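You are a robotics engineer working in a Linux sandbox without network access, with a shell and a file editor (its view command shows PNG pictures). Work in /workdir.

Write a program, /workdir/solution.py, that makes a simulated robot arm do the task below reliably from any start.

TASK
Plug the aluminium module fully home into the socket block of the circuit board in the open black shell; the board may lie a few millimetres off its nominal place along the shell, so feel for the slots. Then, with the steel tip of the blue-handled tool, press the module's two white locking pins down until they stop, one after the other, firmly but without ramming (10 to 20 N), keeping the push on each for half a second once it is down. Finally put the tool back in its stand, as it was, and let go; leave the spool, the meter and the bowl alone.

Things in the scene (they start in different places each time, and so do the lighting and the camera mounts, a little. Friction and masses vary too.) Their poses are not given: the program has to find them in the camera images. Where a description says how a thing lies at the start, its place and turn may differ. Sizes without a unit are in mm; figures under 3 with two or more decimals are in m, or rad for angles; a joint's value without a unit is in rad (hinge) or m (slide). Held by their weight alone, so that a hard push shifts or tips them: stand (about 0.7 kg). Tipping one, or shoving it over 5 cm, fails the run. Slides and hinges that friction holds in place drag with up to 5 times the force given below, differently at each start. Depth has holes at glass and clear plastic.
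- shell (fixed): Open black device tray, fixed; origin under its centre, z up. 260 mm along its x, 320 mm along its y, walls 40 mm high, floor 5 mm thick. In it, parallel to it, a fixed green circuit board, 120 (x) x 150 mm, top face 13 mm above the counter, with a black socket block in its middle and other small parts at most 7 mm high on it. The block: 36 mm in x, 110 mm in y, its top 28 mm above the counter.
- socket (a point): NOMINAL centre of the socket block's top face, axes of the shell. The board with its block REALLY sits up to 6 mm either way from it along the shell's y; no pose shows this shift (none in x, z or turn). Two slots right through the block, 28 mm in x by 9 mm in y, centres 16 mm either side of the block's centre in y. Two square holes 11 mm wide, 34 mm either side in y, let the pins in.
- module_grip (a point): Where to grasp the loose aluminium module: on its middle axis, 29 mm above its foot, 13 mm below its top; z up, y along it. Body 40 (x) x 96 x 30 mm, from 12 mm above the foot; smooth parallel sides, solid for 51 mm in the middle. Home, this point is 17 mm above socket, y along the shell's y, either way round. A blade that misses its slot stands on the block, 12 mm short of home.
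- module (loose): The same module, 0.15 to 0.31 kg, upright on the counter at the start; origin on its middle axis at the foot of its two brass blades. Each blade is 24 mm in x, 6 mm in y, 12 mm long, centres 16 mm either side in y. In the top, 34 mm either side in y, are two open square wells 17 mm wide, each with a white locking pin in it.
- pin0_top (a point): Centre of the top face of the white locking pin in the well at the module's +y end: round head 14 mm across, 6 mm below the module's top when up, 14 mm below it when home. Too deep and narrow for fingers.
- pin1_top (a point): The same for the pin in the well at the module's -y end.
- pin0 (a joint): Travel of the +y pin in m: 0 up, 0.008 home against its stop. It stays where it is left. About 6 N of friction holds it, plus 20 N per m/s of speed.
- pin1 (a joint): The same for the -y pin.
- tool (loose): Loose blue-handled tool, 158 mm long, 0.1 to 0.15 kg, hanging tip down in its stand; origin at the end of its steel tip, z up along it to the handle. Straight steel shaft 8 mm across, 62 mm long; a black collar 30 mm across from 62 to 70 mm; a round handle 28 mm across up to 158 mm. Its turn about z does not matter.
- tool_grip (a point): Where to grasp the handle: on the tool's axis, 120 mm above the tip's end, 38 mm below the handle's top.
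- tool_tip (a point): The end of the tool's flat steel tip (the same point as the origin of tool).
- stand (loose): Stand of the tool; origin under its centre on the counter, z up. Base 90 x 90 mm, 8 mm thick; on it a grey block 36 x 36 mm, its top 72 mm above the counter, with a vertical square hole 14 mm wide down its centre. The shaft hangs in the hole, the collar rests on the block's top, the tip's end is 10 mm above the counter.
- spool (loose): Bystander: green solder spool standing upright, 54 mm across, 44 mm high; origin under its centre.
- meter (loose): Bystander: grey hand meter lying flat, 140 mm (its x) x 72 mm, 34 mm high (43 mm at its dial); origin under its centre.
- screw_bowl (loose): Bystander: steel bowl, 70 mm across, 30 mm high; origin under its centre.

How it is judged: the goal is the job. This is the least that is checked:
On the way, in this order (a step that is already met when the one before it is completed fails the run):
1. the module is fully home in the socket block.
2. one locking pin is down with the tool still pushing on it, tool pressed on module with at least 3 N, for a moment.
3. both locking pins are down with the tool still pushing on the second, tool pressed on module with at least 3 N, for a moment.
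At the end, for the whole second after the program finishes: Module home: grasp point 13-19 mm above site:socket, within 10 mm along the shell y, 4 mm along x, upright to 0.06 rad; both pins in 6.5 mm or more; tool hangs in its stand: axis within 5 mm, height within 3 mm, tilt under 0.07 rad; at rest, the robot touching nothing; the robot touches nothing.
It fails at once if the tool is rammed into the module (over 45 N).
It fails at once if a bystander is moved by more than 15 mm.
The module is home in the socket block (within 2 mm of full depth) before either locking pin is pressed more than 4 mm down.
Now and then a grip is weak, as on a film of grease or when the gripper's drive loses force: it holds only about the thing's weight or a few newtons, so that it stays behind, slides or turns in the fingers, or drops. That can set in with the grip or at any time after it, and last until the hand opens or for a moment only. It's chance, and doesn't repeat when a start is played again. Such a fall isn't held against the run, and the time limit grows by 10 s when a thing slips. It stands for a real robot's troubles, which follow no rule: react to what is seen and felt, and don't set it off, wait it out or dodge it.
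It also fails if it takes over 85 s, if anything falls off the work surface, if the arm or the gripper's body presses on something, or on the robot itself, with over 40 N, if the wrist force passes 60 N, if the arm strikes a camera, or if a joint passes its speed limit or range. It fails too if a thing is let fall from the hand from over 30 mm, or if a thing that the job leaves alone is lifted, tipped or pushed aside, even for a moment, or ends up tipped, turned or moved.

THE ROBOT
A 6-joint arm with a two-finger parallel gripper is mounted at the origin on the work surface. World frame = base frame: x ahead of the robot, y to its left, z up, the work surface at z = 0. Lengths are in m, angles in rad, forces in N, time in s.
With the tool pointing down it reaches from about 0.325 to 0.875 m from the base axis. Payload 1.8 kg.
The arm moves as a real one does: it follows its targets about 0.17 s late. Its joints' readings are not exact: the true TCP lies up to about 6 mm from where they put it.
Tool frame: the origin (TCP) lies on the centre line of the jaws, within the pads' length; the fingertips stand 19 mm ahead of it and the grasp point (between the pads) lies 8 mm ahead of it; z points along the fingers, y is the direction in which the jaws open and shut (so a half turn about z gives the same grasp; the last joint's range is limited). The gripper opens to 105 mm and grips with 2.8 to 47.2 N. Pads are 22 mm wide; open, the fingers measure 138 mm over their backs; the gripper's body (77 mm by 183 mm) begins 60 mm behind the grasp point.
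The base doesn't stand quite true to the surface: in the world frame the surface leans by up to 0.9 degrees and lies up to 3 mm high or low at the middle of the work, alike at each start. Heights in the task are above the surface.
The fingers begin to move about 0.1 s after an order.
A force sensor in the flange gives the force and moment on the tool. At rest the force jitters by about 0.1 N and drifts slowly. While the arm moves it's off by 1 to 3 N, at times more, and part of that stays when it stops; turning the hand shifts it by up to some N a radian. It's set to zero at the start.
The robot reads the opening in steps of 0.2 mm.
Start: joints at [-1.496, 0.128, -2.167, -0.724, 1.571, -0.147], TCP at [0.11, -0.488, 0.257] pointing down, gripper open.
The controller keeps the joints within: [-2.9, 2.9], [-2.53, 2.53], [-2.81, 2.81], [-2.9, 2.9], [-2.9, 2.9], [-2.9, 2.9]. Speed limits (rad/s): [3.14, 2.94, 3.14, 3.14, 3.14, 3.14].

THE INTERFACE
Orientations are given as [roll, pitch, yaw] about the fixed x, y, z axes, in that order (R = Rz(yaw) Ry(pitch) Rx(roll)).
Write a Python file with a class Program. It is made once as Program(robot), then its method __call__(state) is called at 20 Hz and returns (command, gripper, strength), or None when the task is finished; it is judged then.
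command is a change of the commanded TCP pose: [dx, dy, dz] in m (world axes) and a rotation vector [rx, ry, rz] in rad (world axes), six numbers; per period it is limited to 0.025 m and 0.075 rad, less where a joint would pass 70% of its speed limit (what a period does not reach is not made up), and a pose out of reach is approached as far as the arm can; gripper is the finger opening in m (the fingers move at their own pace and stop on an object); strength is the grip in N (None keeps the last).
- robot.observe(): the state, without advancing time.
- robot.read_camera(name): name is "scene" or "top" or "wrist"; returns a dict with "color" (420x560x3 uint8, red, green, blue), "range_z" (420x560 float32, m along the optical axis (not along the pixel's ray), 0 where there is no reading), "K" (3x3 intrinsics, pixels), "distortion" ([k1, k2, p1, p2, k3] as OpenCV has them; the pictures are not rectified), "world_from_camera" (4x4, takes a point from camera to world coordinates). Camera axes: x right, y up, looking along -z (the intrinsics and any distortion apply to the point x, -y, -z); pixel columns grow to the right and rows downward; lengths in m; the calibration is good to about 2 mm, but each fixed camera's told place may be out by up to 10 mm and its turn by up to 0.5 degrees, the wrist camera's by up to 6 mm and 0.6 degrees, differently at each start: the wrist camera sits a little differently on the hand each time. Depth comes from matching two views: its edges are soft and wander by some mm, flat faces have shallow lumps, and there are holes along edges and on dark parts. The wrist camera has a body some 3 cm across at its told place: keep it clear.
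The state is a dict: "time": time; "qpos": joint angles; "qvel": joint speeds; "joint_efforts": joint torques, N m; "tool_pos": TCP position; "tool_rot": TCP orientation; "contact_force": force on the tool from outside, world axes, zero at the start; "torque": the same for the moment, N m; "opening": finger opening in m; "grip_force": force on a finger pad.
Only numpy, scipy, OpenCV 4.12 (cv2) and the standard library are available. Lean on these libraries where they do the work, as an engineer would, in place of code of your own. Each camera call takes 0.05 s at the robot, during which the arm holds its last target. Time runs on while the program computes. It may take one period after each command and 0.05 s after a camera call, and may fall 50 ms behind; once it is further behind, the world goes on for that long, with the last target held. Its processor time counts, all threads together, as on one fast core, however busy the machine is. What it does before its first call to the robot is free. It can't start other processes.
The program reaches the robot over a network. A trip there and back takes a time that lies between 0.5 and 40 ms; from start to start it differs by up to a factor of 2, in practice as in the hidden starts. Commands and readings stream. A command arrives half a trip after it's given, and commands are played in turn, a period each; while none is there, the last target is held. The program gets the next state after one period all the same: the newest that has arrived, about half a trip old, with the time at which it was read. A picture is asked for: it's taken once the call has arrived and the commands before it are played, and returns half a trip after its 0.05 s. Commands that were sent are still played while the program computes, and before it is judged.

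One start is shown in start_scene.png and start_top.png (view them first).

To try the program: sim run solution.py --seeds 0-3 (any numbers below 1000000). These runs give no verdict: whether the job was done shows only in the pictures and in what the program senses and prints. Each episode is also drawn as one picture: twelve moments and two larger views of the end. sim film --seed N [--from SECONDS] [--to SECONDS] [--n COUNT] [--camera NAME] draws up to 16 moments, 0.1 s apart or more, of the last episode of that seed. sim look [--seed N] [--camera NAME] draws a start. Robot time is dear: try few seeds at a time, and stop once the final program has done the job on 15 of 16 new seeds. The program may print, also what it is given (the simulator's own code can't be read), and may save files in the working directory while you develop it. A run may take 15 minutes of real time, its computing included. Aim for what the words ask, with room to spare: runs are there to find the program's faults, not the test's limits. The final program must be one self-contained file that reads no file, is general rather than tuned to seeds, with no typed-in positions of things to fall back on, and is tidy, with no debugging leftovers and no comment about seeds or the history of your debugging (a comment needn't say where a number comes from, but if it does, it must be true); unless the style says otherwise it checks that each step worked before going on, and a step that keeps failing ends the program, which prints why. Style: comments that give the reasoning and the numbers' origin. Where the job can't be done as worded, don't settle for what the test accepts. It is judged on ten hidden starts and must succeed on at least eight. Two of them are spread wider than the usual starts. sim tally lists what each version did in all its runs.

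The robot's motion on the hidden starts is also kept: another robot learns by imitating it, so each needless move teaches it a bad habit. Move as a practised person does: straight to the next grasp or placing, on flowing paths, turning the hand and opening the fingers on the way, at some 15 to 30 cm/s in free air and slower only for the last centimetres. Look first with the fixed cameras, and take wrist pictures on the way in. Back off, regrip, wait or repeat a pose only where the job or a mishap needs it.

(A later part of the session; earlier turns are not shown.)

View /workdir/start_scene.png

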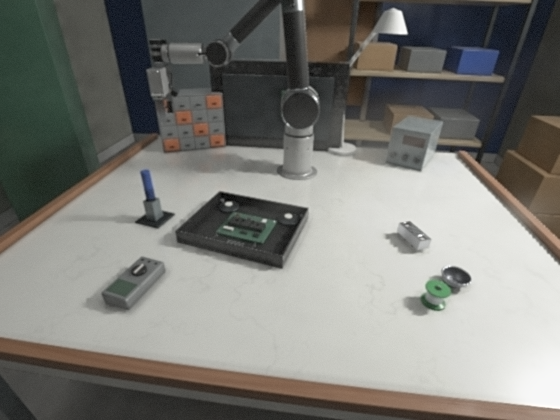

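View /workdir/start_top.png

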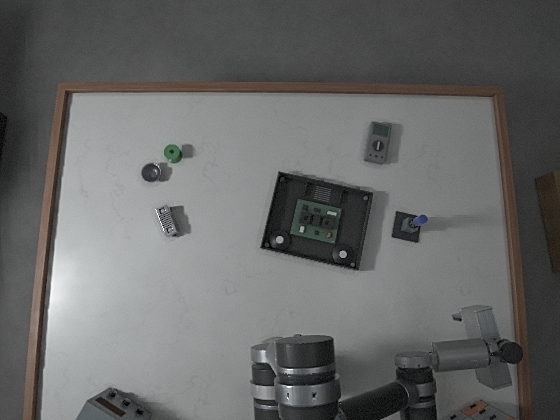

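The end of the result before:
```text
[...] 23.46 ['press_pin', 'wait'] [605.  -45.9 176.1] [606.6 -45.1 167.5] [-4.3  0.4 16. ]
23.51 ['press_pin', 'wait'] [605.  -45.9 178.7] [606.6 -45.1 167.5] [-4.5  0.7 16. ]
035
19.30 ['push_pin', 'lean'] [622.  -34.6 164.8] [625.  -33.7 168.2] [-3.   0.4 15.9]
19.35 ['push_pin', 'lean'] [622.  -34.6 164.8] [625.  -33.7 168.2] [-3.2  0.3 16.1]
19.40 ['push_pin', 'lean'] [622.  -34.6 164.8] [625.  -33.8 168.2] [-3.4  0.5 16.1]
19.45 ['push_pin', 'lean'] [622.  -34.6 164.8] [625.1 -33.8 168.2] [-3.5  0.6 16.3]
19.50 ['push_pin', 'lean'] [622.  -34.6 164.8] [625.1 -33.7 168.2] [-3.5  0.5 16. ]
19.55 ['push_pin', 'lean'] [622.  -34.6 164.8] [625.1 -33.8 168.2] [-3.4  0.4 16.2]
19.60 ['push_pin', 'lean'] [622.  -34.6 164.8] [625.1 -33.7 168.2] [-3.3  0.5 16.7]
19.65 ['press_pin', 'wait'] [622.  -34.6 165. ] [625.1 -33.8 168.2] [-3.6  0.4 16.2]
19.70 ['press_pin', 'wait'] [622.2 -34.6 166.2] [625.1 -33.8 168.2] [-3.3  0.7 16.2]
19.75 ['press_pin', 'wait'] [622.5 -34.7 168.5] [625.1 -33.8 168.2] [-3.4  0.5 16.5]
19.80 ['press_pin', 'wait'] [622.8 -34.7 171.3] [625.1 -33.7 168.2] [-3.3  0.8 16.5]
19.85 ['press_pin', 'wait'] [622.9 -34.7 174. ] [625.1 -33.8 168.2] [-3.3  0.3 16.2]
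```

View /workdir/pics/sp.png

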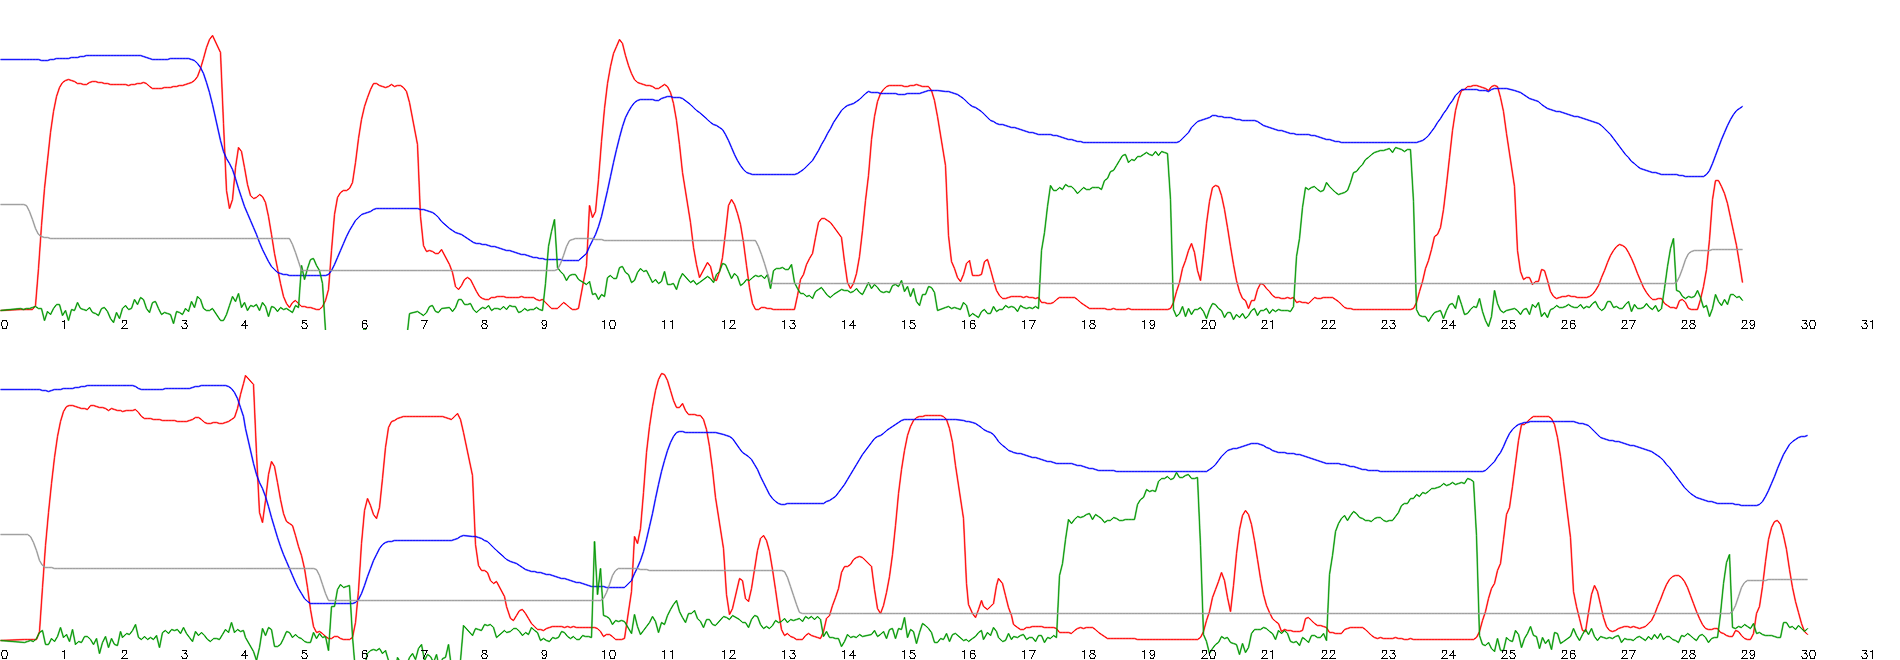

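```bash
cd /workdir && python3 - <<'EOF'
import sys;sys.path.insert(0,'dev')
from m import *
log,_=load('033')
for i,l in enumerate(log[1:]):
    if log[i]['held'] and not l['held']: print(l['st']['time'],l['names'],l['hand'][:3,3])
EOF
echo "drop press_pin 0.15" > dev/fault.txt; sim run dev/inj.py --seeds 11; sim run dev/inj.py --seeds 23
```

```text
9.15 ['job', 'job', 'persist', 'fit_module', 'plug_module', 'release', 'step'] [ 0.60945414 -0.00822929  0.05061302]
27.9 ['job', 'job', 'persist', 'use_tool', 'return_tool', 'hang_tool', 'release', 'step'] [ 0.51448379 -0.33763245  0.13540147]
seed 11: ran (37.32 s, 0.11 s of it while the program computed)
  peaks (forces smoothed over 0.04 s; joint_speed as a share of its limit): {'wrist_N': 39.45, 'joint_speed': 0.39}
  printed:
     15.6 s  Mishap in the work with the tool: it slipped out of the fingers.
    /workdir/data/r036_23184.pkl
     16.5 s  The tool has fallen; taking it back to its stand.
     21.9 s  Mishap in the work with the tool: something is in the fingers' way.
     23.7 s  The tool has fallen; taking it back to its stand.
     26.5 s  Mishap in the work with the tool: something is in the fingers' way.
     28.6 s  The tool has fallen; taking it back to its stand.
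     31.3 s  Mishap in the work with the tool: something is in the fingers' way.
     33.3 s  The tool has fallen; taking it back to its stand.
     36.0 s  Mishap in the work with the tool: something is in the fingers' way.
    Stopped: the work with the tool failed 5 times.
    WEAK 5 [(15.27, 8, 27.1), (15.32, 0, 32.2), (15.37, 0, 36.4), (15.42, 0, 37.6)] (15.47, 0, 33.2)
seed 11 drawn, picture: /workdir/pics/film_60_11.png
1 run
seed 23: ran (45.53 s, 0.18 s of it while the program computed)
  peaks (forces smoothed over 0.04 s; joint_speed as a share of its limit): {'wrist_N': 41.98, 'joint_speed': 0.38}
  printed:
     15.6 s  Mishap in the work with the tool: it slipped out of the fingers.
    /workdir/data/r037_24851.pkl
     16.4 s  The tool has fallen; taking it back to its stand.
     22.2 s  Mishap in the work with the tool: something is in the fingers' way.
     25.4 s  The tool has fallen; taking it back to its stand.
     29.3 s  Mishap in the work with the tool: something is in the fingers' way.
     33.3 s  The tool has fallen; taking it back to its stand.
     37.1 s  Mishap in the work with the tool: something is in the fingers' way.
     40.3 s  The tool has fallen; taking it back to its stand.
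     44.1 s  Mishap in the work with the tool: something is in the fingers' way.
    Stopped: the work with the tool failed 5 times.
    WEAK 5 [(15.22, 8, 27.1), (15.27, 0, 32.2), (15.32, 0, 36.4), (15.37, 0, 37.6)] (15.42, 0, 33.2)
seed 23 drawn, picture: /workdir/pics/film_61_23.png
1 run
```

```bash
cd /workdir && python3 dev/m.py 036 037; python3 dev/p.py 036 19 22.2 3; python3 dev/p.py 037 19.5 22.4 3; cat dev/m2.py
```

View /workdir/pics/film_60_11.png

View /workdir/pics/film_61_23.png

```text
19.02 settle/run [ 541.7 -160.   134. ] [ 538.8 -156.6  165.1] [-0.4 -2.9  0.2] 44.0 0.0
19.17 settle/run [ 543.8 -162.3  133.6] [ 535.6 -156.9  137.6] [-1.5 -1.9  1. ] 44.0 0.0
19.32 settle/run [ 546.  -164.5  133.6] [ 539.1 -159.7  133.3] [-0.8 -2.2  1.6] 44.0 0.0
19.47 settle/run [ 548.1 -166.8  133.6] [ 540.8 -161.7  129.5] [-1.8 -1.8  0.6] 44.0 0.0
19.62 settle/run [ 550.2 -169.1  133.6] [ 542.5 -163.8  127.4] [-1.6 -2.2  1.4] 44.0 0.0
19.77 settle/run [ 552.3 -171.3  133.6] [ 544.9 -166.1  127.6] [-0.7 -1.5  0.8] 44.0 0.0
19.92 settle/run [ 554.  -173.2  133.6] [ 547.2 -168.4  127.5] [-1.4 -1.7  1.3] 44.0 0.0
20.07 settle/run [ 554.8 -174.   133.6] [ 549.5 -170.5  127.7] [-2.2 -1.9  0.8] 44.0 0.0
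20.22 settle/run [ 554.9 -174.1  133.6] [ 551.1 -172.   128.1] [-0.8 -0.4  1.1] 44.0 0.0
20.37 pick_aslant/settle [ 554.9 -174.1  133.6] [ 551.6 -172.7  128.2] [-1.3 -1.2  0.8] 44.0 0.0
20.52 pick_aslant/settle [ 554.9 -174.1  133.6] [ 553.1 -173.5  130.3] [-1.3 -1.3  1.1] 44.0 0.0
20.76 pick_aslant/feel_down [ 553.9 -172.9  128.2] [ 554.3 -174.1  132.4] [0.1 0.3 0.1] 44.0 0.0
20.91 pick_aslant/feel_down [ 554.  -172.6  122.6] [ 554.4 -174.3  132.6] [-0.1 -0.2 -0.2] 44.0 0.0
21.06 pick_aslant/feel_down [ 554.  -172.6  113. ] [ 556.5 -174.2  133.3] [-0.  -0.1  0.9] 44.0 0.0
21.21 pick_aslant/feel_down [ 554.  -172.6  100.6] [ 558.5 -174.2  126.2] [0.5 0.4 1. ] 44.0 0.0
21.36 pick_aslant/feel_down [ 554.  -172.6   88. ] [ 557.1 -173.7  112.5] [-0.1 -0.2  0.3] 44.0 0.0
21.51 pick_aslant/feel_down [ 554.  -172.6   78. ] [ 555.9 -173.3   98.3] [-0.2 -0.7 -0.1] 44.0 0.0
21.66 pick_aslant/feel_down [ 554.  -172.6   72.1] [ 555.4 -173.    86.1] [0.1 0.3 0.2] 44.0 0.0
21.81 pick_aslant/feel_down [ 554.  -172.6   69.2] [ 555.2 -172.9   77.6] [-0.7 -0.1  0.4] 44.0 0.0
21.96 search/release [ 554.  -172.6   69.2] [ 557.2 -174.    76. ] [ 0.7  2.6 18.9] 44.0 9.4
22.11 search/run [ 554.  -172.6   70.1] [ 558.3 -174.8   76.4] [ 4.1 -0.7 23.6] 52.3 11.5
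19.52 settle/run [549.   53.6 118.3] [551.3  58.1 117.9] [-9.5  3.6  0.1] 44.0 0.0
19.67 pick_aslant/settle [549.   53.6 118.3] [549.7  58.  117.7] [-10.1   3.4  -0. ] 44.0 0.0
19.82 pick_aslant/settle [549.   53.6 118.3] [549.1  55.8 117.2] [-10.7   3.1  -0.2] 44.0 0.0
20.06 pick_aslant/feel_down [549.   54.1 114.3] [549.   53.6 117.4] [-0.5 -0.1 -0. ] 44.0 0.0
20.21 pick_aslant/feel_down [549.   53.6 108.4] [549.1  52.9 117.4] [0.2 0.1 0.2] 44.0 0.0
20.36 pick_aslant/feel_down [549.   53.6  98.7] [549.1  51.9 115.6] [-0.  -0.6  0.1] 44.0 0.0
20.51 pick_aslant/feel_down [549.   53.6  87.3] [549.   51.7 106.9] [-0.5  0.1  1.4] 44.0 0.0
20.66 pick_aslant/feel_down [549.   53.6  77.6] [548.   51.8  94.2] [-0.  -0.5  0.4] 44.0 0.0
20.81 pick_aslant/feel_down [549.   53.6  71.8] [546.7  52.   82.2] [0.1 0.3 0.8] 44.0 0.0
20.96 pick_aslant/feel_down [549.   53.6  69. ] [546.8  52.   74. ] [ 0.4 -0.   0.5] 44.0 0.0
21.11 pick_aslant/feel_down [549.   53.6  66.7] [548.2  51.8  70.5] [ 0.2 -0.2  0.3] 44.0 0.0
21.26 pick_aslant/feel_down [549.   53.6  64.5] [548.9  51.7  68.7] [-0.1 -0.4  0.2] 44.0 0.0
21.41 pick_aslant/feel_down [549.   53.6  62.2] [549.1  51.7  66.6] [ 0.2 -0.2  0.3] 44.0 0.0
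21.56 pick_aslant/feel_down [549.   53.6  60. ] [549.1  51.8  64.2] [-0.1  0.1  0. ] 44.0 0.0
21.71 pick_aslant/feel_down [549.   53.6  57.7] [549.1  51.8  61.8] [ 0.1 -0.3  0.4] 44.0 0.0
21.86 pick_aslant/feel_down [549.   53.6  55.5] [549.1  51.8  59.6] [ 0.2 -0.   0.4] 44.0 0.0
22.01 pick_aslant/feel_down [549.   53.6  53.2] [549.1  51.9  57.3] [0.1 0.1 0.3] 44.0 0.0
22.16 pick_aslant/feel_down [549.   53.6  51. ] [549.2  51.9  55.1] [-0.3 -0.2  2.6] 44.0 1.1
22.31 search/release [549.   53.6  51. ] [549.6  51.9  54.4] [-16.9  -2.   25.5] 44.0 13.4
from m import *
ims=[]
for a in sys.argv[1:]:
    k,i=a.split(':');t,v,_=load(k)[1][int(i)];im=v.color[...,::-1].copy();cv2.putText(im,f'{a} {t}',(5,20),0,.7,(0,0,255),2);ims.append(im)
while len(ims)%3:ims.append(ims[0]*0)
cv2.imwrite('pics/m0.png',np.vstack([np.hstack(ims[i:i+3]) for i in range(0,len(ims),3)]))
```

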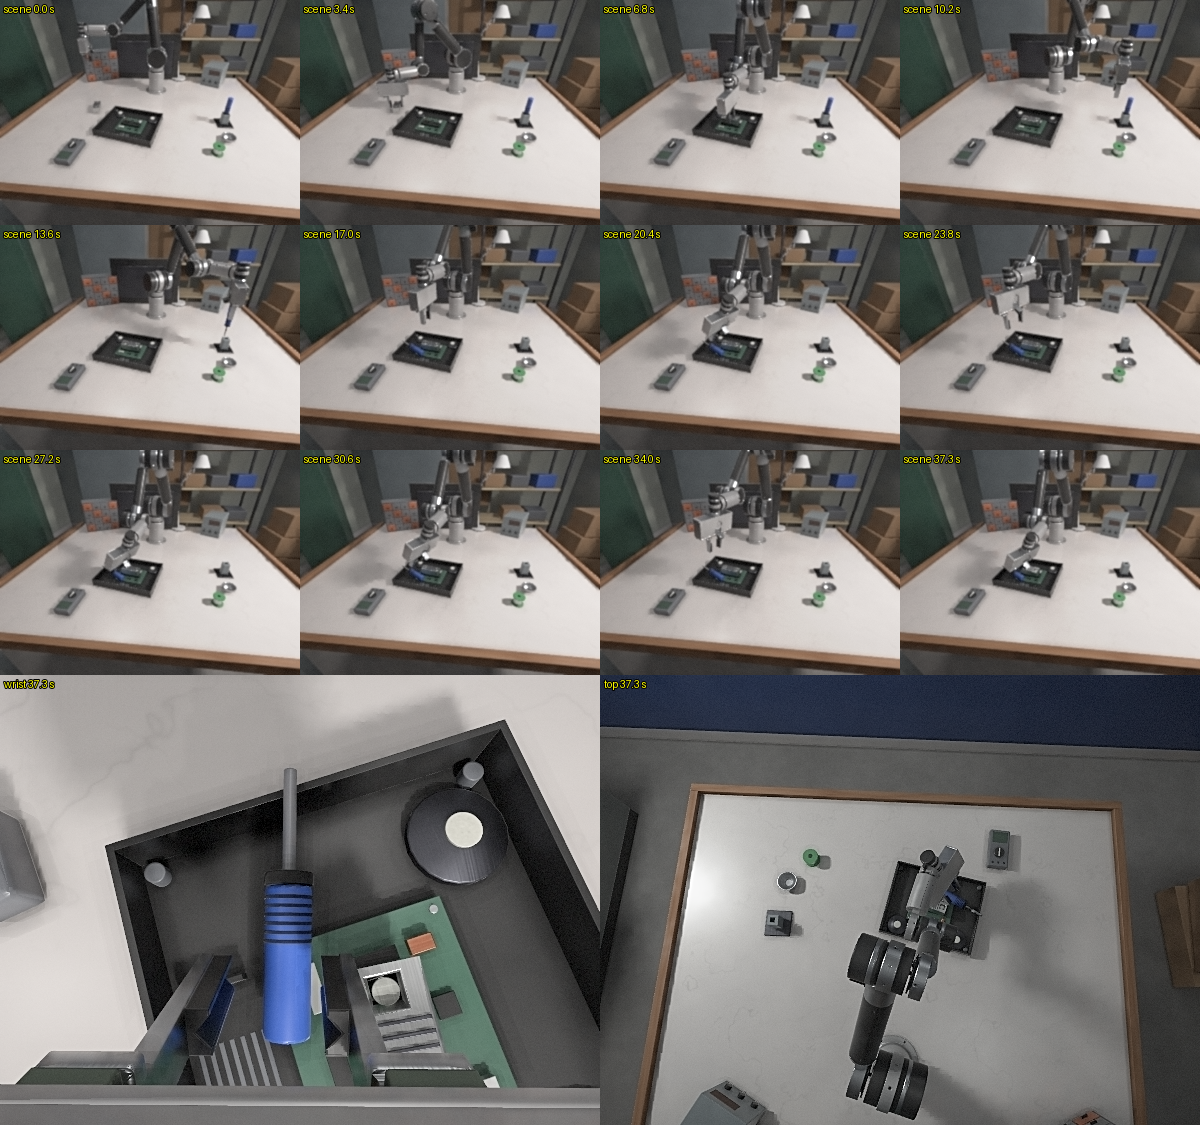

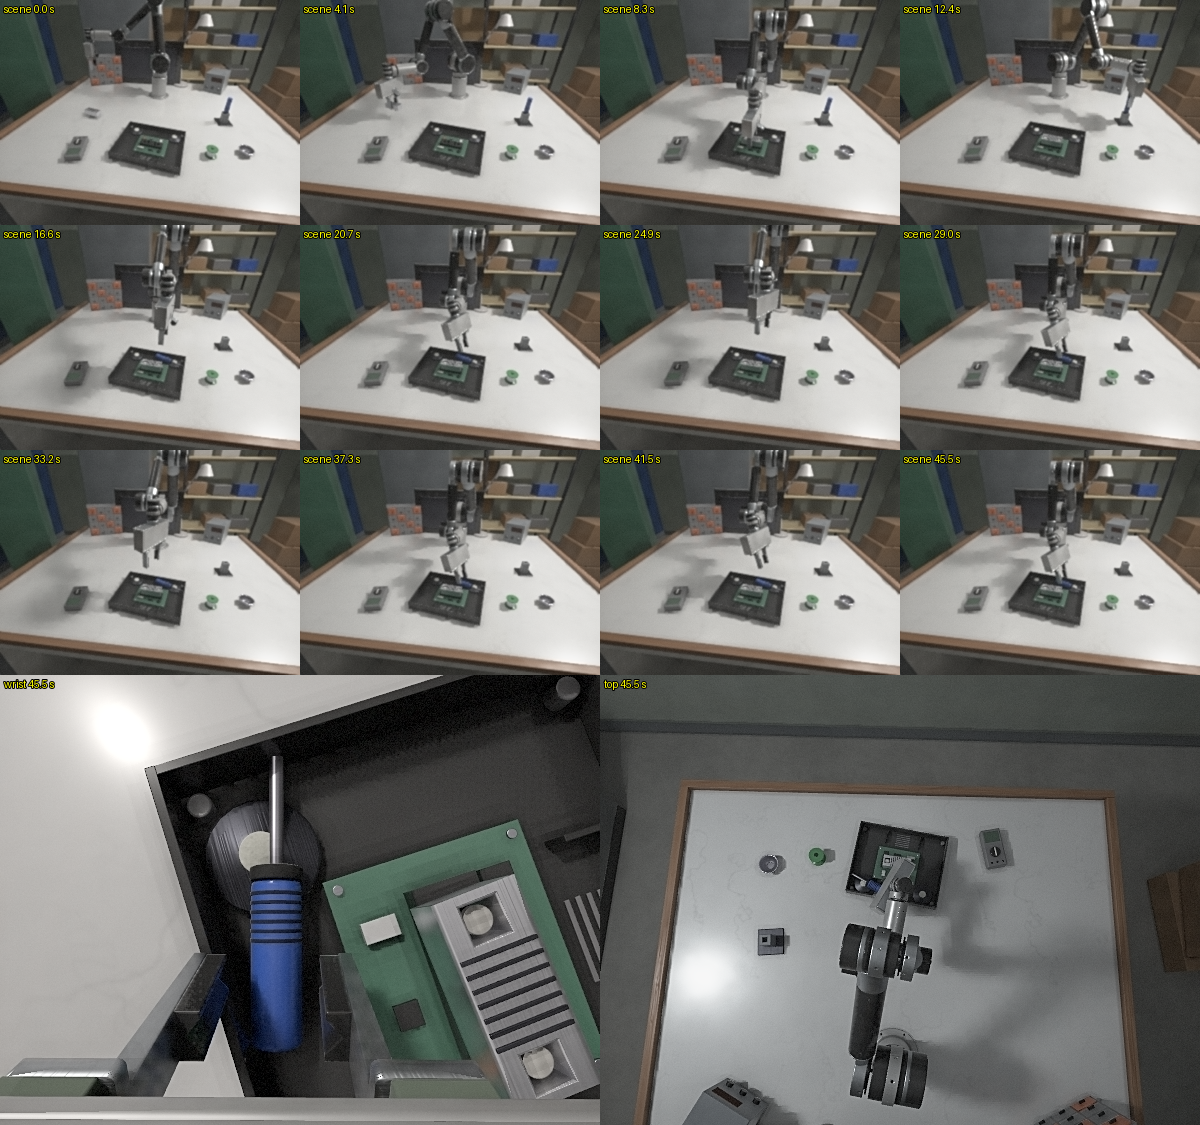

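```bash
cd /workdir && cat > /tmp/e5.py <<'EOF'
import sys; sys.path.insert(0,'dev')
from ed import Ed
e=Ed()
e.rep('''    def step(self):
        self.clock += PERIOD
        self.goal[2] -= self.sink * PERIOD
        self.strokes = [s for s in self.strokes if s.end > self.clock]
        target = self.goal - sum(s.remaining(self.clock) for s in self.strokes)
''','''    def target(self):
        return self.goal - sum(s.remaining(self.clock) for s in self.strokes)

    def step(self):
        self.clock += PERIOD
        self.goal[2] -= self.sink * PERIOD
        self.strokes = [s for s in self.strokes if s.end > self.clock]
        target = self.target()
''')
e.rep("self.strokes, self.sink, self.goal = [], 0.0, self.sent.copy()","self.strokes, self.sink, self.goal = [], 0.0, self.target()")
e.rep('''        # A finger may meet a wall, so feel the way from that height on.
        arm.dive(max(grasp[2, 3] + 15 * MM, SHELL_TOP + TIPS_AHEAD + 10 * MM))''','''        # A finger may meet a wall or the plugged module, so feel the way from that height on.
        arm.dive(max(grasp[2, 3] + 15 * MM, BOARD_TOP + HOME_TOP + TIPS_AHEAD))''')
e.between('''    def recover_tool(self):''','''        if self.aslant:
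            yield from self.return_tool()''','''    def recover_tool(self):
        """End with the tool held upright and clear of everything, or hanging in its stand."""
        arm = self.arm
        if arm.held_width:
            arm.draw_out(self.tip_on(self.stand)[2, 3] + 18 * MM)
            yield from arm.run()
        else:
            def anywhere(view):
                handle = find_handle(view, self.handle)
                if handle is not None:
                    return "in its stand", handle
                tip = find_fallen_tool(view)
                return None if tip is None else ("fallen", tip)

            where, pose = yield from self.search(anywhere, ABOVE_TOOL, Survey.fallen_tool, "tool")
            if where == "in its stand":
                self.handle = pose
                return
            self.report("The tool has fallen; taking it back to its stand.")
            yield from self.pick_fallen_tool(pose)
''')
e.s=e.s.rstrip('\n')+'''

    def pick_fallen_tool(self, tip):
        """Take the lying tool where the fingers have most room, and not where they were blocked."""
        def room(along):
            # The fingers, 17 mm thick and 22 mm from the axis, lean towards the handle's top.
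            y, z = np.mgrid[22:40:4, -14:30:4].reshape(2, -1) * MM
            fingers = np.vstack([np.c_[0 * y, side * y, along + z] for side in (1, -1)])
            xy = abs(apply(inv(self.board) @ tip, fingers)[:, :2])
            to_wall = abs((xy - SHELL_SIZE / 2).max(1))
            to_block = (xy - BLOCK_SIZE / 2).max(1)
            return np.minimum(np.minimum(to_wall, to_block), 10 * MM).mean()

        def measure(view):
            found = find_fallen_tool(view)
            return None if found is None else found @ grip

        places = np.array([120, 105, 135, 90]) * MM     # from the tip; the pads stay on the handle
        along = max((place for place in places if place not in self.blocked), key=room)
        self.blocked.append(along)
        grip = frame(z=along)
        # From below, the camera sees the stand. Greater slants bring the wrist near its
        # singularity or, with the camera on top, the last joint to its limit.
        held = yield from self.pick_aslant(tip @ grip, measure, 2 * HANDLE_RADIUS,
                                           ((0, 70), (np.pi, 65)))
        self.tip, self.blocked = held @ inv(grip), []
'''
e.rep("self.pins_left, self.located = [-1, 1], False","self.pins_left, self.located, self.blocked = [-1, 1], False, []")
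e.save()
EOF
python3 /tmp/e5.py; tail -60 solution.py | head -35; python3 - <<'EOF'
import sys;sys.path.insert(0,'dev')
from m import *
import solution as S
for k in ('036','037'):
    log,V=load(k)
    v=V[-1][1];print((S.inv(v.hand)@v.pose)[:3,3])
    for t,v,d in V:
        if 'search' in t:
            tip=S.find_fallen_tool(v);board=d['board'];MM=.001
            for along in (.12,.105,.135,.09):
                y, z = np.mgrid[22:40:4, -14:30:4].reshape(2, -1) * MM
                fingers = np.vstack([np.c_[0 * y, side * y, along + z] for side in (1, -1)])
                xy = abs(S.apply(S.inv(board) @ tip, fingers)[:, :2])
                r=np.minimum(np.minimum(abs((xy - S.SHELL_SIZE / 2).max(1)),(xy - S.BLOCK_SIZE / 2).max(1)),.01)
                print(k,along,r.mean()*1e3,r.min()*1e3)
            break
EOF
```

```text
            raise Mishap("the tip missed the stand's hole")
        arm.dive(seat + slow_for)
        yield from arm.set_down(seat)
        if arm.z > seat + slow_for + 2 * MM:
            raise Mishap("the tool sticks in the stand")
        yield from arm.release(2 * HANDLE_RADIUS + CLEAR_OPENING)

    def check_tool(self):
        yield from self.arm.settle(within=3 * MM)
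        handle = find_handle(self.arm.look(), self.handle)
        if handle is None or (abs(handle - self.handle)[:3, 3] > np.array([6, 6, 2.5]) * MM).any():
            raise Mishap("the tool does not hang in its stand")

    def recover_tool(self):
        """End with the tool held upright and clear of everything, or hanging in its stand."""
        arm = self.arm
        if arm.held_width:
            arm.draw_out(self.tip_on(self.stand)[2, 3] + 18 * MM)
            yield from arm.run()
        else:
            def anywhere(view):
                handle = find_handle(view, self.handle)
                if handle is not None:
                    return "in its stand", handle
                tip = find_fallen_tool(view)
                return None if tip is None else ("fallen", tip)

            where, pose = yield from self.search(anywhere, ABOVE_TOOL, Survey.fallen_tool, "tool")
            if where == "in its stand":
                self.handle = pose
                return
            self.report("The tool has fallen; taking it back to its stand.")
            yield from self.pick_fallen_tool(pose)
        if self.aslant:
            yield from self.return_tool()
[ 0.08521028 -0.01165487  0.14015019]
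036 0.12 7.2266354092309 -5.828936802132303
036 0.105 7.849413248183784 -6.3019444520400825
036 0.135 8.012287527415154 -6.149517009636585
036 0.09 9.091568215555535 -3.4827488039453973
[ 0.08149711 -0.01293542  0.13365779]
037 0.12 7.626343946234511 0.08971098587387538
037 0.105 7.956013488173992 0.04911432175747077
037 0.135 7.979656668413471 0.036789501846490325
037 0.09 8.739763046517764 0.37968642104754813
```

```bash
cd /workdir && sed -i 's/arm.opening = min(width + CLEAR_OPENING \/ 2, MAX_OPENING)/arm.opening = min(width + 12 * MM, MAX_OPENING)     # narrow, as room may be scarce/; s/17 mm thick and 22 mm from the axis/17 mm thick and 20 mm from the axis/; s/np.mgrid\[22:40:4, -14:30:4\]/np.mgrid[20:38:4, -14:30:4]/' solution.py && (sim run dev/inj.py --seeds 11 & sleep 5; sim run dev/inj.py --seeds 23; wait)
```

```text
seed 23: ran (57.01 s, 0.13 s of it while the program computed)
  peaks (forces smoothed over 0.04 s; joint_speed as a share of its limit): {'wrist_N': 15.12, 'joint_speed': 0.41}
  printed:
     15.6 s  Mishap in the work with the tool: it slipped out of the fingers.
    /workdir/data/r039_26643.pkl
     16.4 s  The tool has fallen; taking it back to its stand.
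     44.5 s  Pin down: drag 12.1 N, held with 15.6 N, peak 15.8 N.
     48.7 s  Pin down: drag 12.5 N, held with 16.6 N, peak 16.6 N.
     55.6 s  The module is home, both pins are down and the tool is back in its stand.
    WEAK 8 [(15.24, 8, 27.1), (15.29, 0, 32.2), (15.34, 0, 36.4), (15.39, 0, 37.6)] (38.12, 12, 27.5)
seed 23 drawn, picture: /workdir/pics/film_63_23.png
1 run
seed 11: ran (59.03 s, 0.17 s of it while the program computed)
  peaks (forces smoothed over 0.04 s; joint_speed as a share of its limit): {'wrist_N': 15.65, 'joint_speed': 0.52}
  printed:
     15.7 s  Mishap in the work with the tool: it slipped out of the fingers.
    /workdir/data/r038_26536.pkl
     17.9 s  The tool has fallen; taking it back to its stand.
     31.3 s  Mishap in the work with the tool: the tip missed the stand's hole.
     46.8 s  Pin down: drag 9.6 N, held with 14.8 N, peak 14.8 N.
     51.0 s  Pin down: drag 12.2 N, held with 15.9 N, peak 15.9 N.
     57.6 s  The module is home, both pins are down and the tool is back in its stand.
    WEAK 5 [(15.32, 8, 27.1), (15.38, 0, 32.2), (15.43, 0, 36.4), (15.47, 0, 37.6)] (15.53, 0, 33.2)
seed 11 drawn, picture: /workdir/pics/film_62_11.png
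1 run
```

```bash
cd /workdir && python3 -m pyflakes solution.py 2>&1 | head; awk 'length>102{print FILENAME": "FNR": "length}' solution.py; python3 - <<'EOF'
import re,ast
s=open('solution.py').read();t=ast.parse(s)
names=set()
for n in ast.walk(t):
    if isinstance(n,(ast.FunctionDef,ast.ClassDef)):names.add(n.name)
for n in t.body:
    if isinstance(n,ast.Assign):
        for x in ast.walk(n.targets[0]):
            if isinstance(x,ast.Name):names.add(x.id)
print([n for n in names if len(re.findall(r'\b'+n+r'\b',s))<2])
EOF
grep -n -i "seed\|debug\|todo\|open(" solution.py; echo "weak 2" > dev/fault.txt; sim run dev/chk.py --seeds 24; echo none > dev/fault.txt
```

```text
solution.py: 382: 105
solution.py: 538: 105
solution.py: 682: 106
['__call__', 'Program']
seed 24: ran (40.27 s, 0.14 s of it while the program computed)
  peaks (forces smoothed over 0.04 s; joint_speed as a share of its limit): {'wrist_N': 15.11, 'joint_speed': 0.31}
  printed:
     18.2 s  The tool slides in the fingers; gripping it afresh.
     24.3 s  Pin down: drag 11.0 N, held with 15.2 N, peak 15.3 N.
     28.7 s  Pin down: drag 11.8 N, held with 15.7 N, peak 15.7 N.
     35.3 s  The module is home, both pins are down and the tool is back in its stand.
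    CHECK module [-1.0586 -0.79   45.0528] pins [np.float32(-13.858007), np.float32(-14.066208)]
    WEAK 26 [(16.95, 3, 27.7), (17.0, 3, 27.7), (17.05, 3, 27.7), (17.1, 3, 27.9)] (18.2, 3, 27.9)
    /workdir/data/r040_30238.pkl
seed 24 drawn, picture: /workdir/pics/film_64_24.png
1 run
```

```bash
cd /workdir && cat > /tmp/e6.py <<'EOF'
import sys; sys.path.insert(0,'dev')
from ed import Ed
e=Ed()
e.rep('''        return frame(*np.median(self.points[mask][:, :2], axis=0), TOOL_TOP) if mask.sum() > 10 else None
''','''        if mask.sum() <= 10:
            return None
        return frame(*np.median(self.points[mask][:, :2], axis=0), TOOL_TOP)
''')
e.rep('''    blobs, _ = ndimage.label(grow(view.valid & (height > 23 * MM) & (height < 0.11) & ~block & ~wall, 1))
''','''    raised = view.valid & (height > 23 * MM) & (height < 0.11) & ~block & ~wall
    blobs, _ = ndimage.label(grow(raised, 1))
''')
e.rep('''        self.counter = frame(z=counter_plane(self.view("wrist", shots["wrist"]))[2]) @ tipped([*-lean, 1])
''','''        height = counter_plane(self.view("wrist", shots["wrist"]))[2]
        self.counter = frame(z=height) @ tipped([*-lean, 1])
''')
e.save()
EOF
python3 /tmp/e6.py; md5sum solution.py; sim run solution.py --seeds 100-103
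```

```text
67bcd903f9b2c0dcb43a3ed75832249f  solution.py
seed 100: ran (29.4 s, 0.08 s of it while the program computed)
  peaks (forces smoothed over 0.04 s; joint_speed as a share of its limit): {'wrist_N': 15.69, 'joint_speed': 0.32}
  printed:
     17.4 s  Pin down: drag 10.3 N, held with 14.9 N, peak 15.0 N.
     21.9 s  Pin down: drag 11.9 N, held with 16.1 N, peak 16.1 N.
     28.0 s  The module is home, both pins are down and the tool is back in its stand.
seed 101: ran (30.52 s, 0.17 s of it while the program computed)
  peaks (forces smoothed over 0.04 s; joint_speed as a share of its limit): {'wrist_N': 16.61, 'joint_speed': 0.32}
  printed:
     19.3 s  Pin down: drag 12.6 N, held with 16.7 N, peak 16.7 N.
     23.1 s  Pin down: drag 12.3 N, held with 17.4 N, peak 17.7 N.
     29.1 s  The module is home, both pins are down and the tool is back in its stand.
seed 102: ran (29.73 s, 0.16 s of it while the program computed)
  peaks (forces smoothed over 0.04 s; joint_speed as a share of its limit): {'wrist_N': 17.02, 'joint_speed': 0.33}
  printed:
     18.9 s  Pin down: drag 8.3 N, held with 15.6 N, peak 16.0 N.
     22.6 s  Pin down: drag 12.0 N, held with 17.4 N, peak 17.9 N.
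     28.3 s  The module is home, both pins are down and the tool is back in its stand.
seed 103: ran (31.39 s, 0.17 s of it while the program computed)
  peaks (forces smoothed over 0.04 s; joint_speed as a share of its limit): {'wrist_N': 15.13, 'joint_speed': 0.34}
  printed:
     19.3 s  Pin down: drag 9.8 N, held with 14.7 N, peak 14.7 N.
     24.0 s  Pin down: drag 12.2 N, held with 15.9 N, peak 15.9 N.
     30.0 s  The module is home, both pins are down and the tool is back in its stand.
seed 100 drawn, picture: /workdir/pics/film_68_100.png
seed 101 drawn, picture: /workdir/pics/film_68_101.png
seed 102 drawn, picture: /workdir/pics/film_68_102.png
seed 103 drawn, picture: /workdir/pics/film_68_103.png
4 run
```

```bash
cd /workdir && sim run solution.py --seeds 104-107
```

View /workdir/pics/film_68_100.png

```text
seed 104: ran (32.63 s, 0.13 s of it while the program computed)
  peaks (forces smoothed over 0.04 s; joint_speed as a share of its limit): {'wrist_N': 15.04, 'joint_speed': 0.29}
  printed:
     20.4 s  Pin down: drag 12.1 N, held with 14.7 N, peak 16.3 N.
     24.4 s  Pin down: drag 12.3 N, held with 16.0 N, peak 16.1 N.
     31.2 s  The module is home, both pins are down and the tool is back in its stand.
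seed 105: ran (29.45 s, 0.12 s of it while the program computed)
  peaks (forces smoothed over 0.04 s; joint_speed as a share of its limit): {'wrist_N': 14.97, 'joint_speed': 0.31}
  printed:
     18.1 s  Pin down: drag 12.2 N, held with 16.0 N, peak 16.1 N.
     21.8 s  Pin down: drag 12.3 N, held with 15.3 N, peak 16.3 N.
     28.0 s  The module is home, both pins are down and the tool is back in its stand.
seed 106: ran (32.54 s, 0.13 s of it while the program computed)
  peaks (forces smoothed over 0.04 s; joint_speed as a share of its limit): {'wrist_N': 14.7, 'joint_speed': 0.3}
  printed:
     20.2 s  Pin down: drag 8.4 N, held with 15.1 N, peak 15.1 N.
     24.9 s  Pin down: drag 11.9 N, held with 15.6 N, peak 15.6 N.
     31.1 s  The module is home, both pins are down and the tool is back in its stand.
seed 107: ran (31.92 s, 0.16 s of it while the program computed)
  peaks (forces smoothed over 0.04 s; joint_speed as a share of its limit): {'wrist_N': 15.37, 'joint_speed': 0.3}
  printed:
     20.5 s  Pin down: drag 8.2 N, held with 14.9 N, peak 15.1 N.
     24.4 s  Pin down: drag 12.0 N, held with 15.7 N, peak 15.8 N.
     30.5 s  The module is home, both pins are down and the tool is back in its stand.
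seed 104 drawn, picture: /workdir/pics/film_72_104.png
seed 105 drawn, picture: /workdir/pics/film_72_105.png
seed 106 drawn, picture: /workdir/pics/film_72_106.png
seed 107 drawn, picture: /workdir/pics/film_72_107.png
4 run
```

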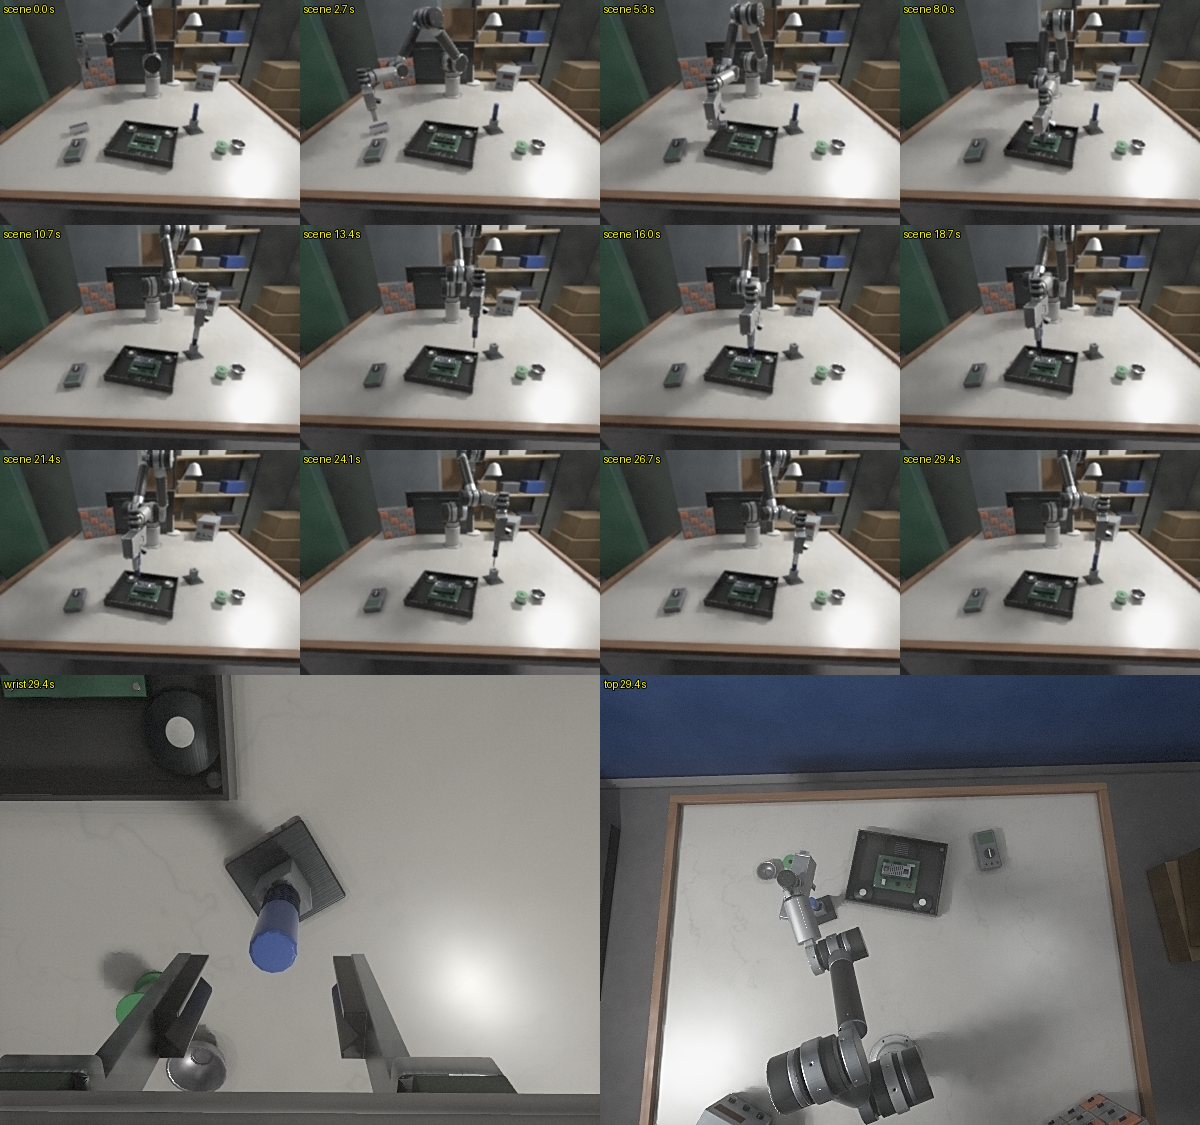

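```bash
cd /workdir && sim run solution.py --seeds 108-111
```

```text
seed 108: ran (31.27 s, 0.2 s of it while the program computed)
  peaks (forces smoothed over 0.04 s; joint_speed as a share of its limit): {'wrist_N': 15.27, 'joint_speed': 0.36}
  printed:
     19.4 s  Pin down: drag 12.4 N, held with 15.8 N, peak 16.2 N.
     23.8 s  Pin down: drag 12.1 N, held with 16.0 N, peak 16.0 N.
     29.9 s  The module is home, both pins are down and the tool is back in its stand.
seed 109: ran (31.37 s, 0.16 s of it while the program computed)
  peaks (forces smoothed over 0.04 s; joint_speed as a share of its limit): {'wrist_N': 15.44, 'joint_speed': 0.37}
  printed:
     18.5 s  Pin down: drag 11.9 N, held with 15.6 N, peak 15.9 N.
     23.3 s  Pin down: drag 12.2 N, held with 15.9 N, peak 16.0 N.
     30.0 s  The module is home, both pins are down and the tool is back in its stand.
seed 110: ran (41.58 s, 0.08 s of it while the program computed)
  peaks (forces smoothed over 0.04 s; joint_speed as a share of its limit): {'wrist_N': 15.49, 'joint_speed': 0.42}
  printed:
     19.6 s  Mishap in the work with the tool: the grip on the tool is weak.
     29.2 s  Pin down: drag 12.0 N, held with 16.2 N, peak 16.2 N.
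     33.6 s  Pin down: drag 12.4 N, held with 15.8 N, peak 15.9 N.
     40.2 s  The module is home, both pins are down and the tool is back in its stand.
seed 111: ran (31.44 s, 0.13 s of it while the program computed)
  peaks (forces smoothed over 0.04 s; joint_speed as a share of its limit): {'wrist_N': 15.64, 'joint_speed': 0.35}
  printed:
     19.7 s  Pin down: drag 12.2 N, held with 16.3 N, peak 16.3 N.
     23.8 s  Pin down: drag 11.8 N, held with 16.0 N, peak 16.1 N.
     30.0 s  The module is home, both pins are down and the tool is back in its stand.
seed 108 drawn, picture: /workdir/pics/film_76_108.png
seed 109 drawn, picture: /workdir/pics/film_76_109.png
seed 110 drawn, picture: /workdir/pics/film_76_110.png
seed 111 drawn, picture: /workdir/pics/film_76_111.png
4 run
```

```bash
cd /workdir && sim run solution.py --seeds 112-115; sim film --seed 110 --from 12.5 --to 24 --n 16
```

```text
seed 112: ran (33.26 s, 0.12 s of it while the program computed)
  peaks (forces smoothed over 0.04 s; joint_speed as a share of its limit): {'wrist_N': 15.49, 'joint_speed': 0.37}
  printed:
     20.9 s  Pin down: drag 12.1 N, held with 15.4 N, peak 15.6 N.
     25.5 s  Pin down: drag 12.4 N, held with 16.2 N, peak 16.2 N.
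     31.9 s  The module is home, both pins are down and the tool is back in its stand.
seed 113: ran (30.64 s, 0.17 s of it while the program computed)
  peaks (forces smoothed over 0.04 s; joint_speed as a share of its limit): {'wrist_N': 15.16, 'joint_speed': 0.37}
  printed:
     19.1 s  Pin down: drag 12.2 N, held with 15.7 N, peak 15.8 N.
     23.3 s  Pin down: drag 6.9 N, held with 14.6 N, peak 14.7 N.
     29.2 s  The module is home, both pins are down and the tool is back in its stand.
seed 114: ran (31.22 s, 0.12 s of it while the program computed)
  peaks (forces smoothed over 0.04 s; joint_speed as a share of its limit): {'wrist_N': 16.3, 'joint_speed': 0.34}
  printed:
     19.8 s  Pin down: drag 12.4 N, held with 16.6 N, peak 16.9 N.
     23.7 s  Pin down: drag 12.3 N, held with 16.7 N, peak 16.7 N.
     29.8 s  The module is home, both pins are down and the tool is back in its stand.
seed 115: ran (32.43 s, 0.19 s of it while the program computed)
  peaks (forces smoothed over 0.04 s; joint_speed as a share of its limit): {'wrist_N': 15.17, 'joint_speed': 0.34}
  printed:
     20.1 s  Pin down: drag 11.9 N, held with 15.8 N, peak 15.8 N.
     24.8 s  Pin down: drag 12.6 N, held with 16.1 N, peak 16.1 N.
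     31.0 s  The module is home, both pins are down and the tool is back in its stand.
seed 112 drawn, picture: /workdir/pics/film_80_112.png
seed 113 drawn, picture: /workdir/pics/film_80_113.png
seed 114 drawn, picture: /workdir/pics/film_80_114.png
seed 115 drawn, picture: /workdir/pics/film_80_115.png
4 run
picture: /workdir/pics/part_5_110.png
```

```bash
cd /workdir && md5sum solution.py; sim tally | tail -8; python3 - <<'EOF'
import cv2,glob,numpy as np
ims=[]
for s in range(100,116):
    im=cv2.imread(glob.glob(f'pics/film_*_{s}.png')[0])[675:]
    im=np.hstack([im[100:400,150:450],cv2.resize(im[90:330,700:1080],(475,300))]);cv2.putText(im,str(s),(5,25),0,.8,(0,0,255),2);ims.append(cv2.resize(im,None,fx=.66,fy=.66,interpolation=cv2.INTER_AREA))
cv2.imwrite('pics/ends.png',np.vstack([np.hstack(ims[i:i+4]) for i in range(0,16,4)]))
EOF
```

View /workdir/pics/ends.png

View /workdir/pics/part_5_110.png

```text
67bcd903f9b2c0dcb43a3ed75832249f  solution.py
version 3, dev/log.py: 3 runs, on seeds 0-2; peak wrist force 17 N, highest fall 0 mm, largest shift of a thing to be left alone 0 mm
version 4, dev/log.py: 4 runs, on seeds 0-3; peak wrist force 16 N, highest fall 0 mm, largest shift of a thing to be left alone 0 mm
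version 5, dev/log.py: 8 runs, on seeds 3-10; peak wrist force 24 N, highest fall 0 mm, largest shift of a thing to be left alone 0 mm
version 6, dev/inj.py: 4 runs, on seeds 4-6,10; peak wrist force 19 N, highest fall 25 mm, largest shift of a thing to be left alone 0 mm
version 7, dev/inj.py: 16 runs, on seeds 11-18,23; peak wrist force 63 N, highest fall 159 mm, largest shift of a thing to be left alone 0 mm
version 8, dev/chk.py: 6 runs, on seeds 11,19-22,24; peak wrist force 19 N, highest fall 71 mm, largest shift of a thing to be left alone 0 mm
version 9, dev/log.py: 2 runs, on seeds 20-21; peak wrist force 16 N, highest fall 0 mm, largest shift of a thing to be left alone 0 mm
version 10, solution.py as it stands: 16 runs, on seeds 100-115; peak wrist force 17 N, highest fall 0 mm, largest shift of a thing to be left alone 0 mm
```

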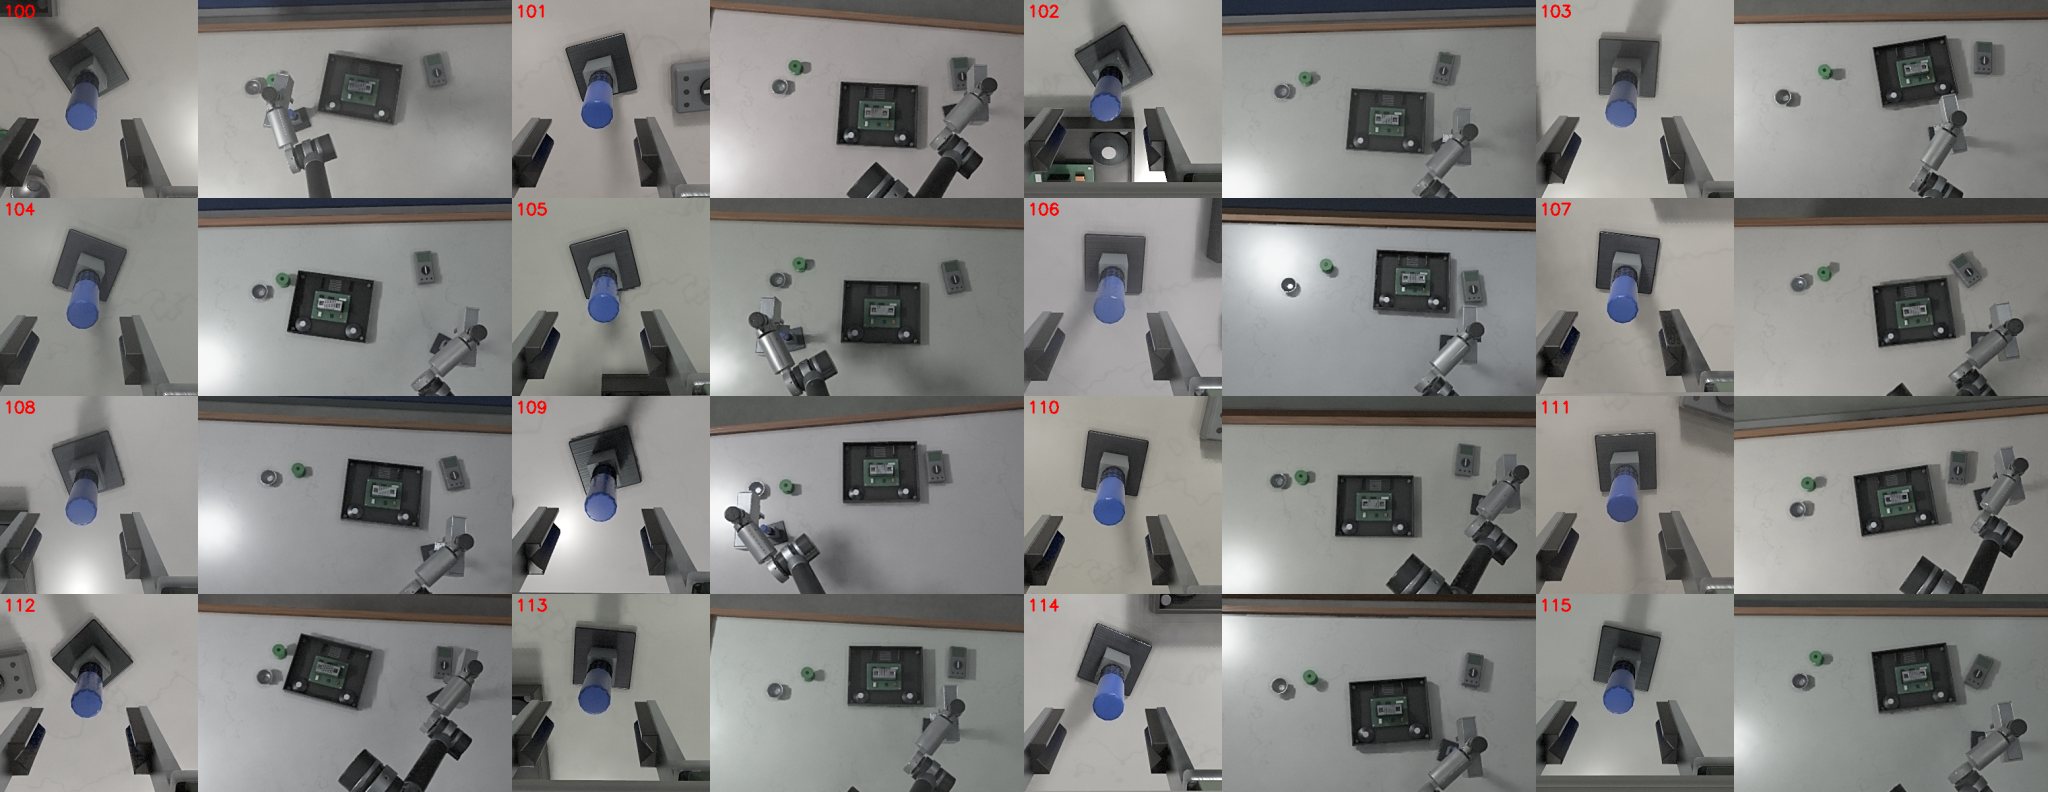

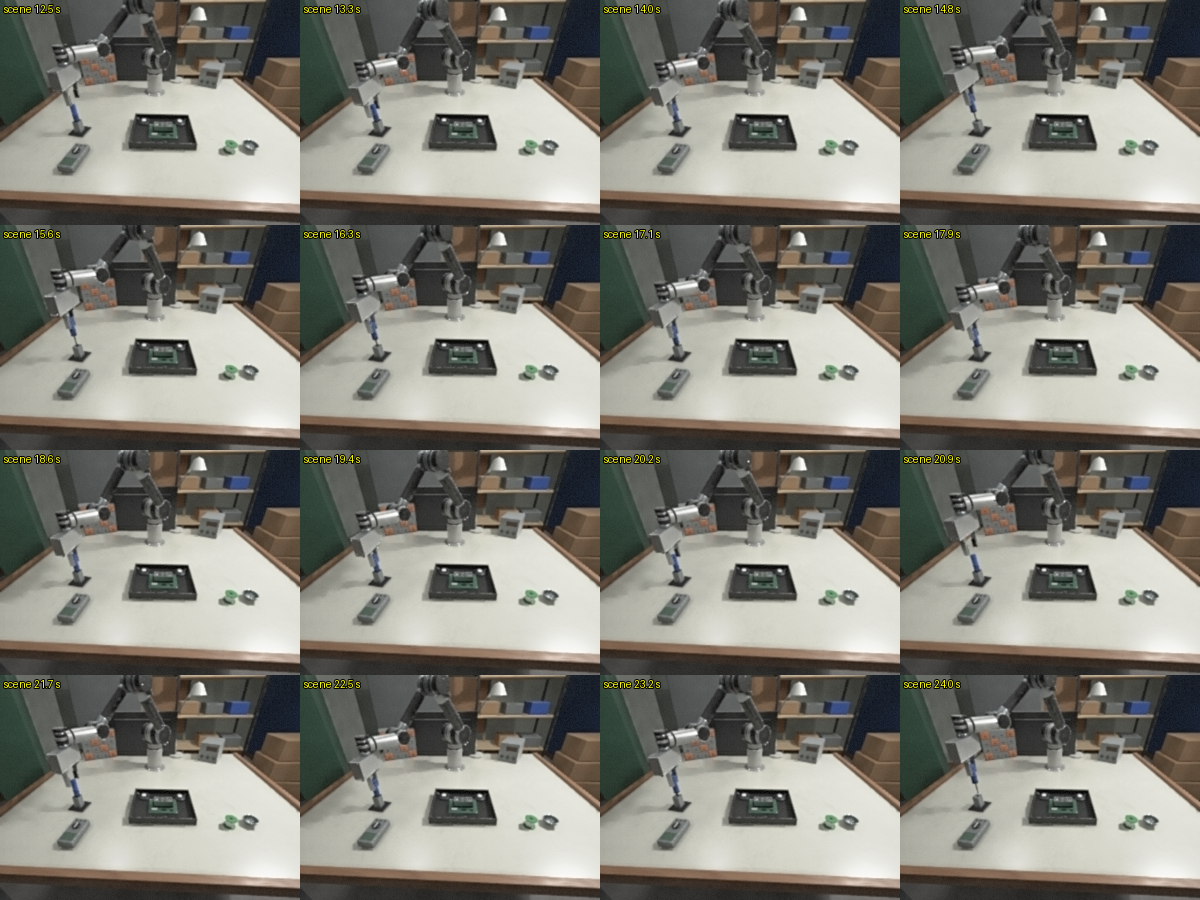

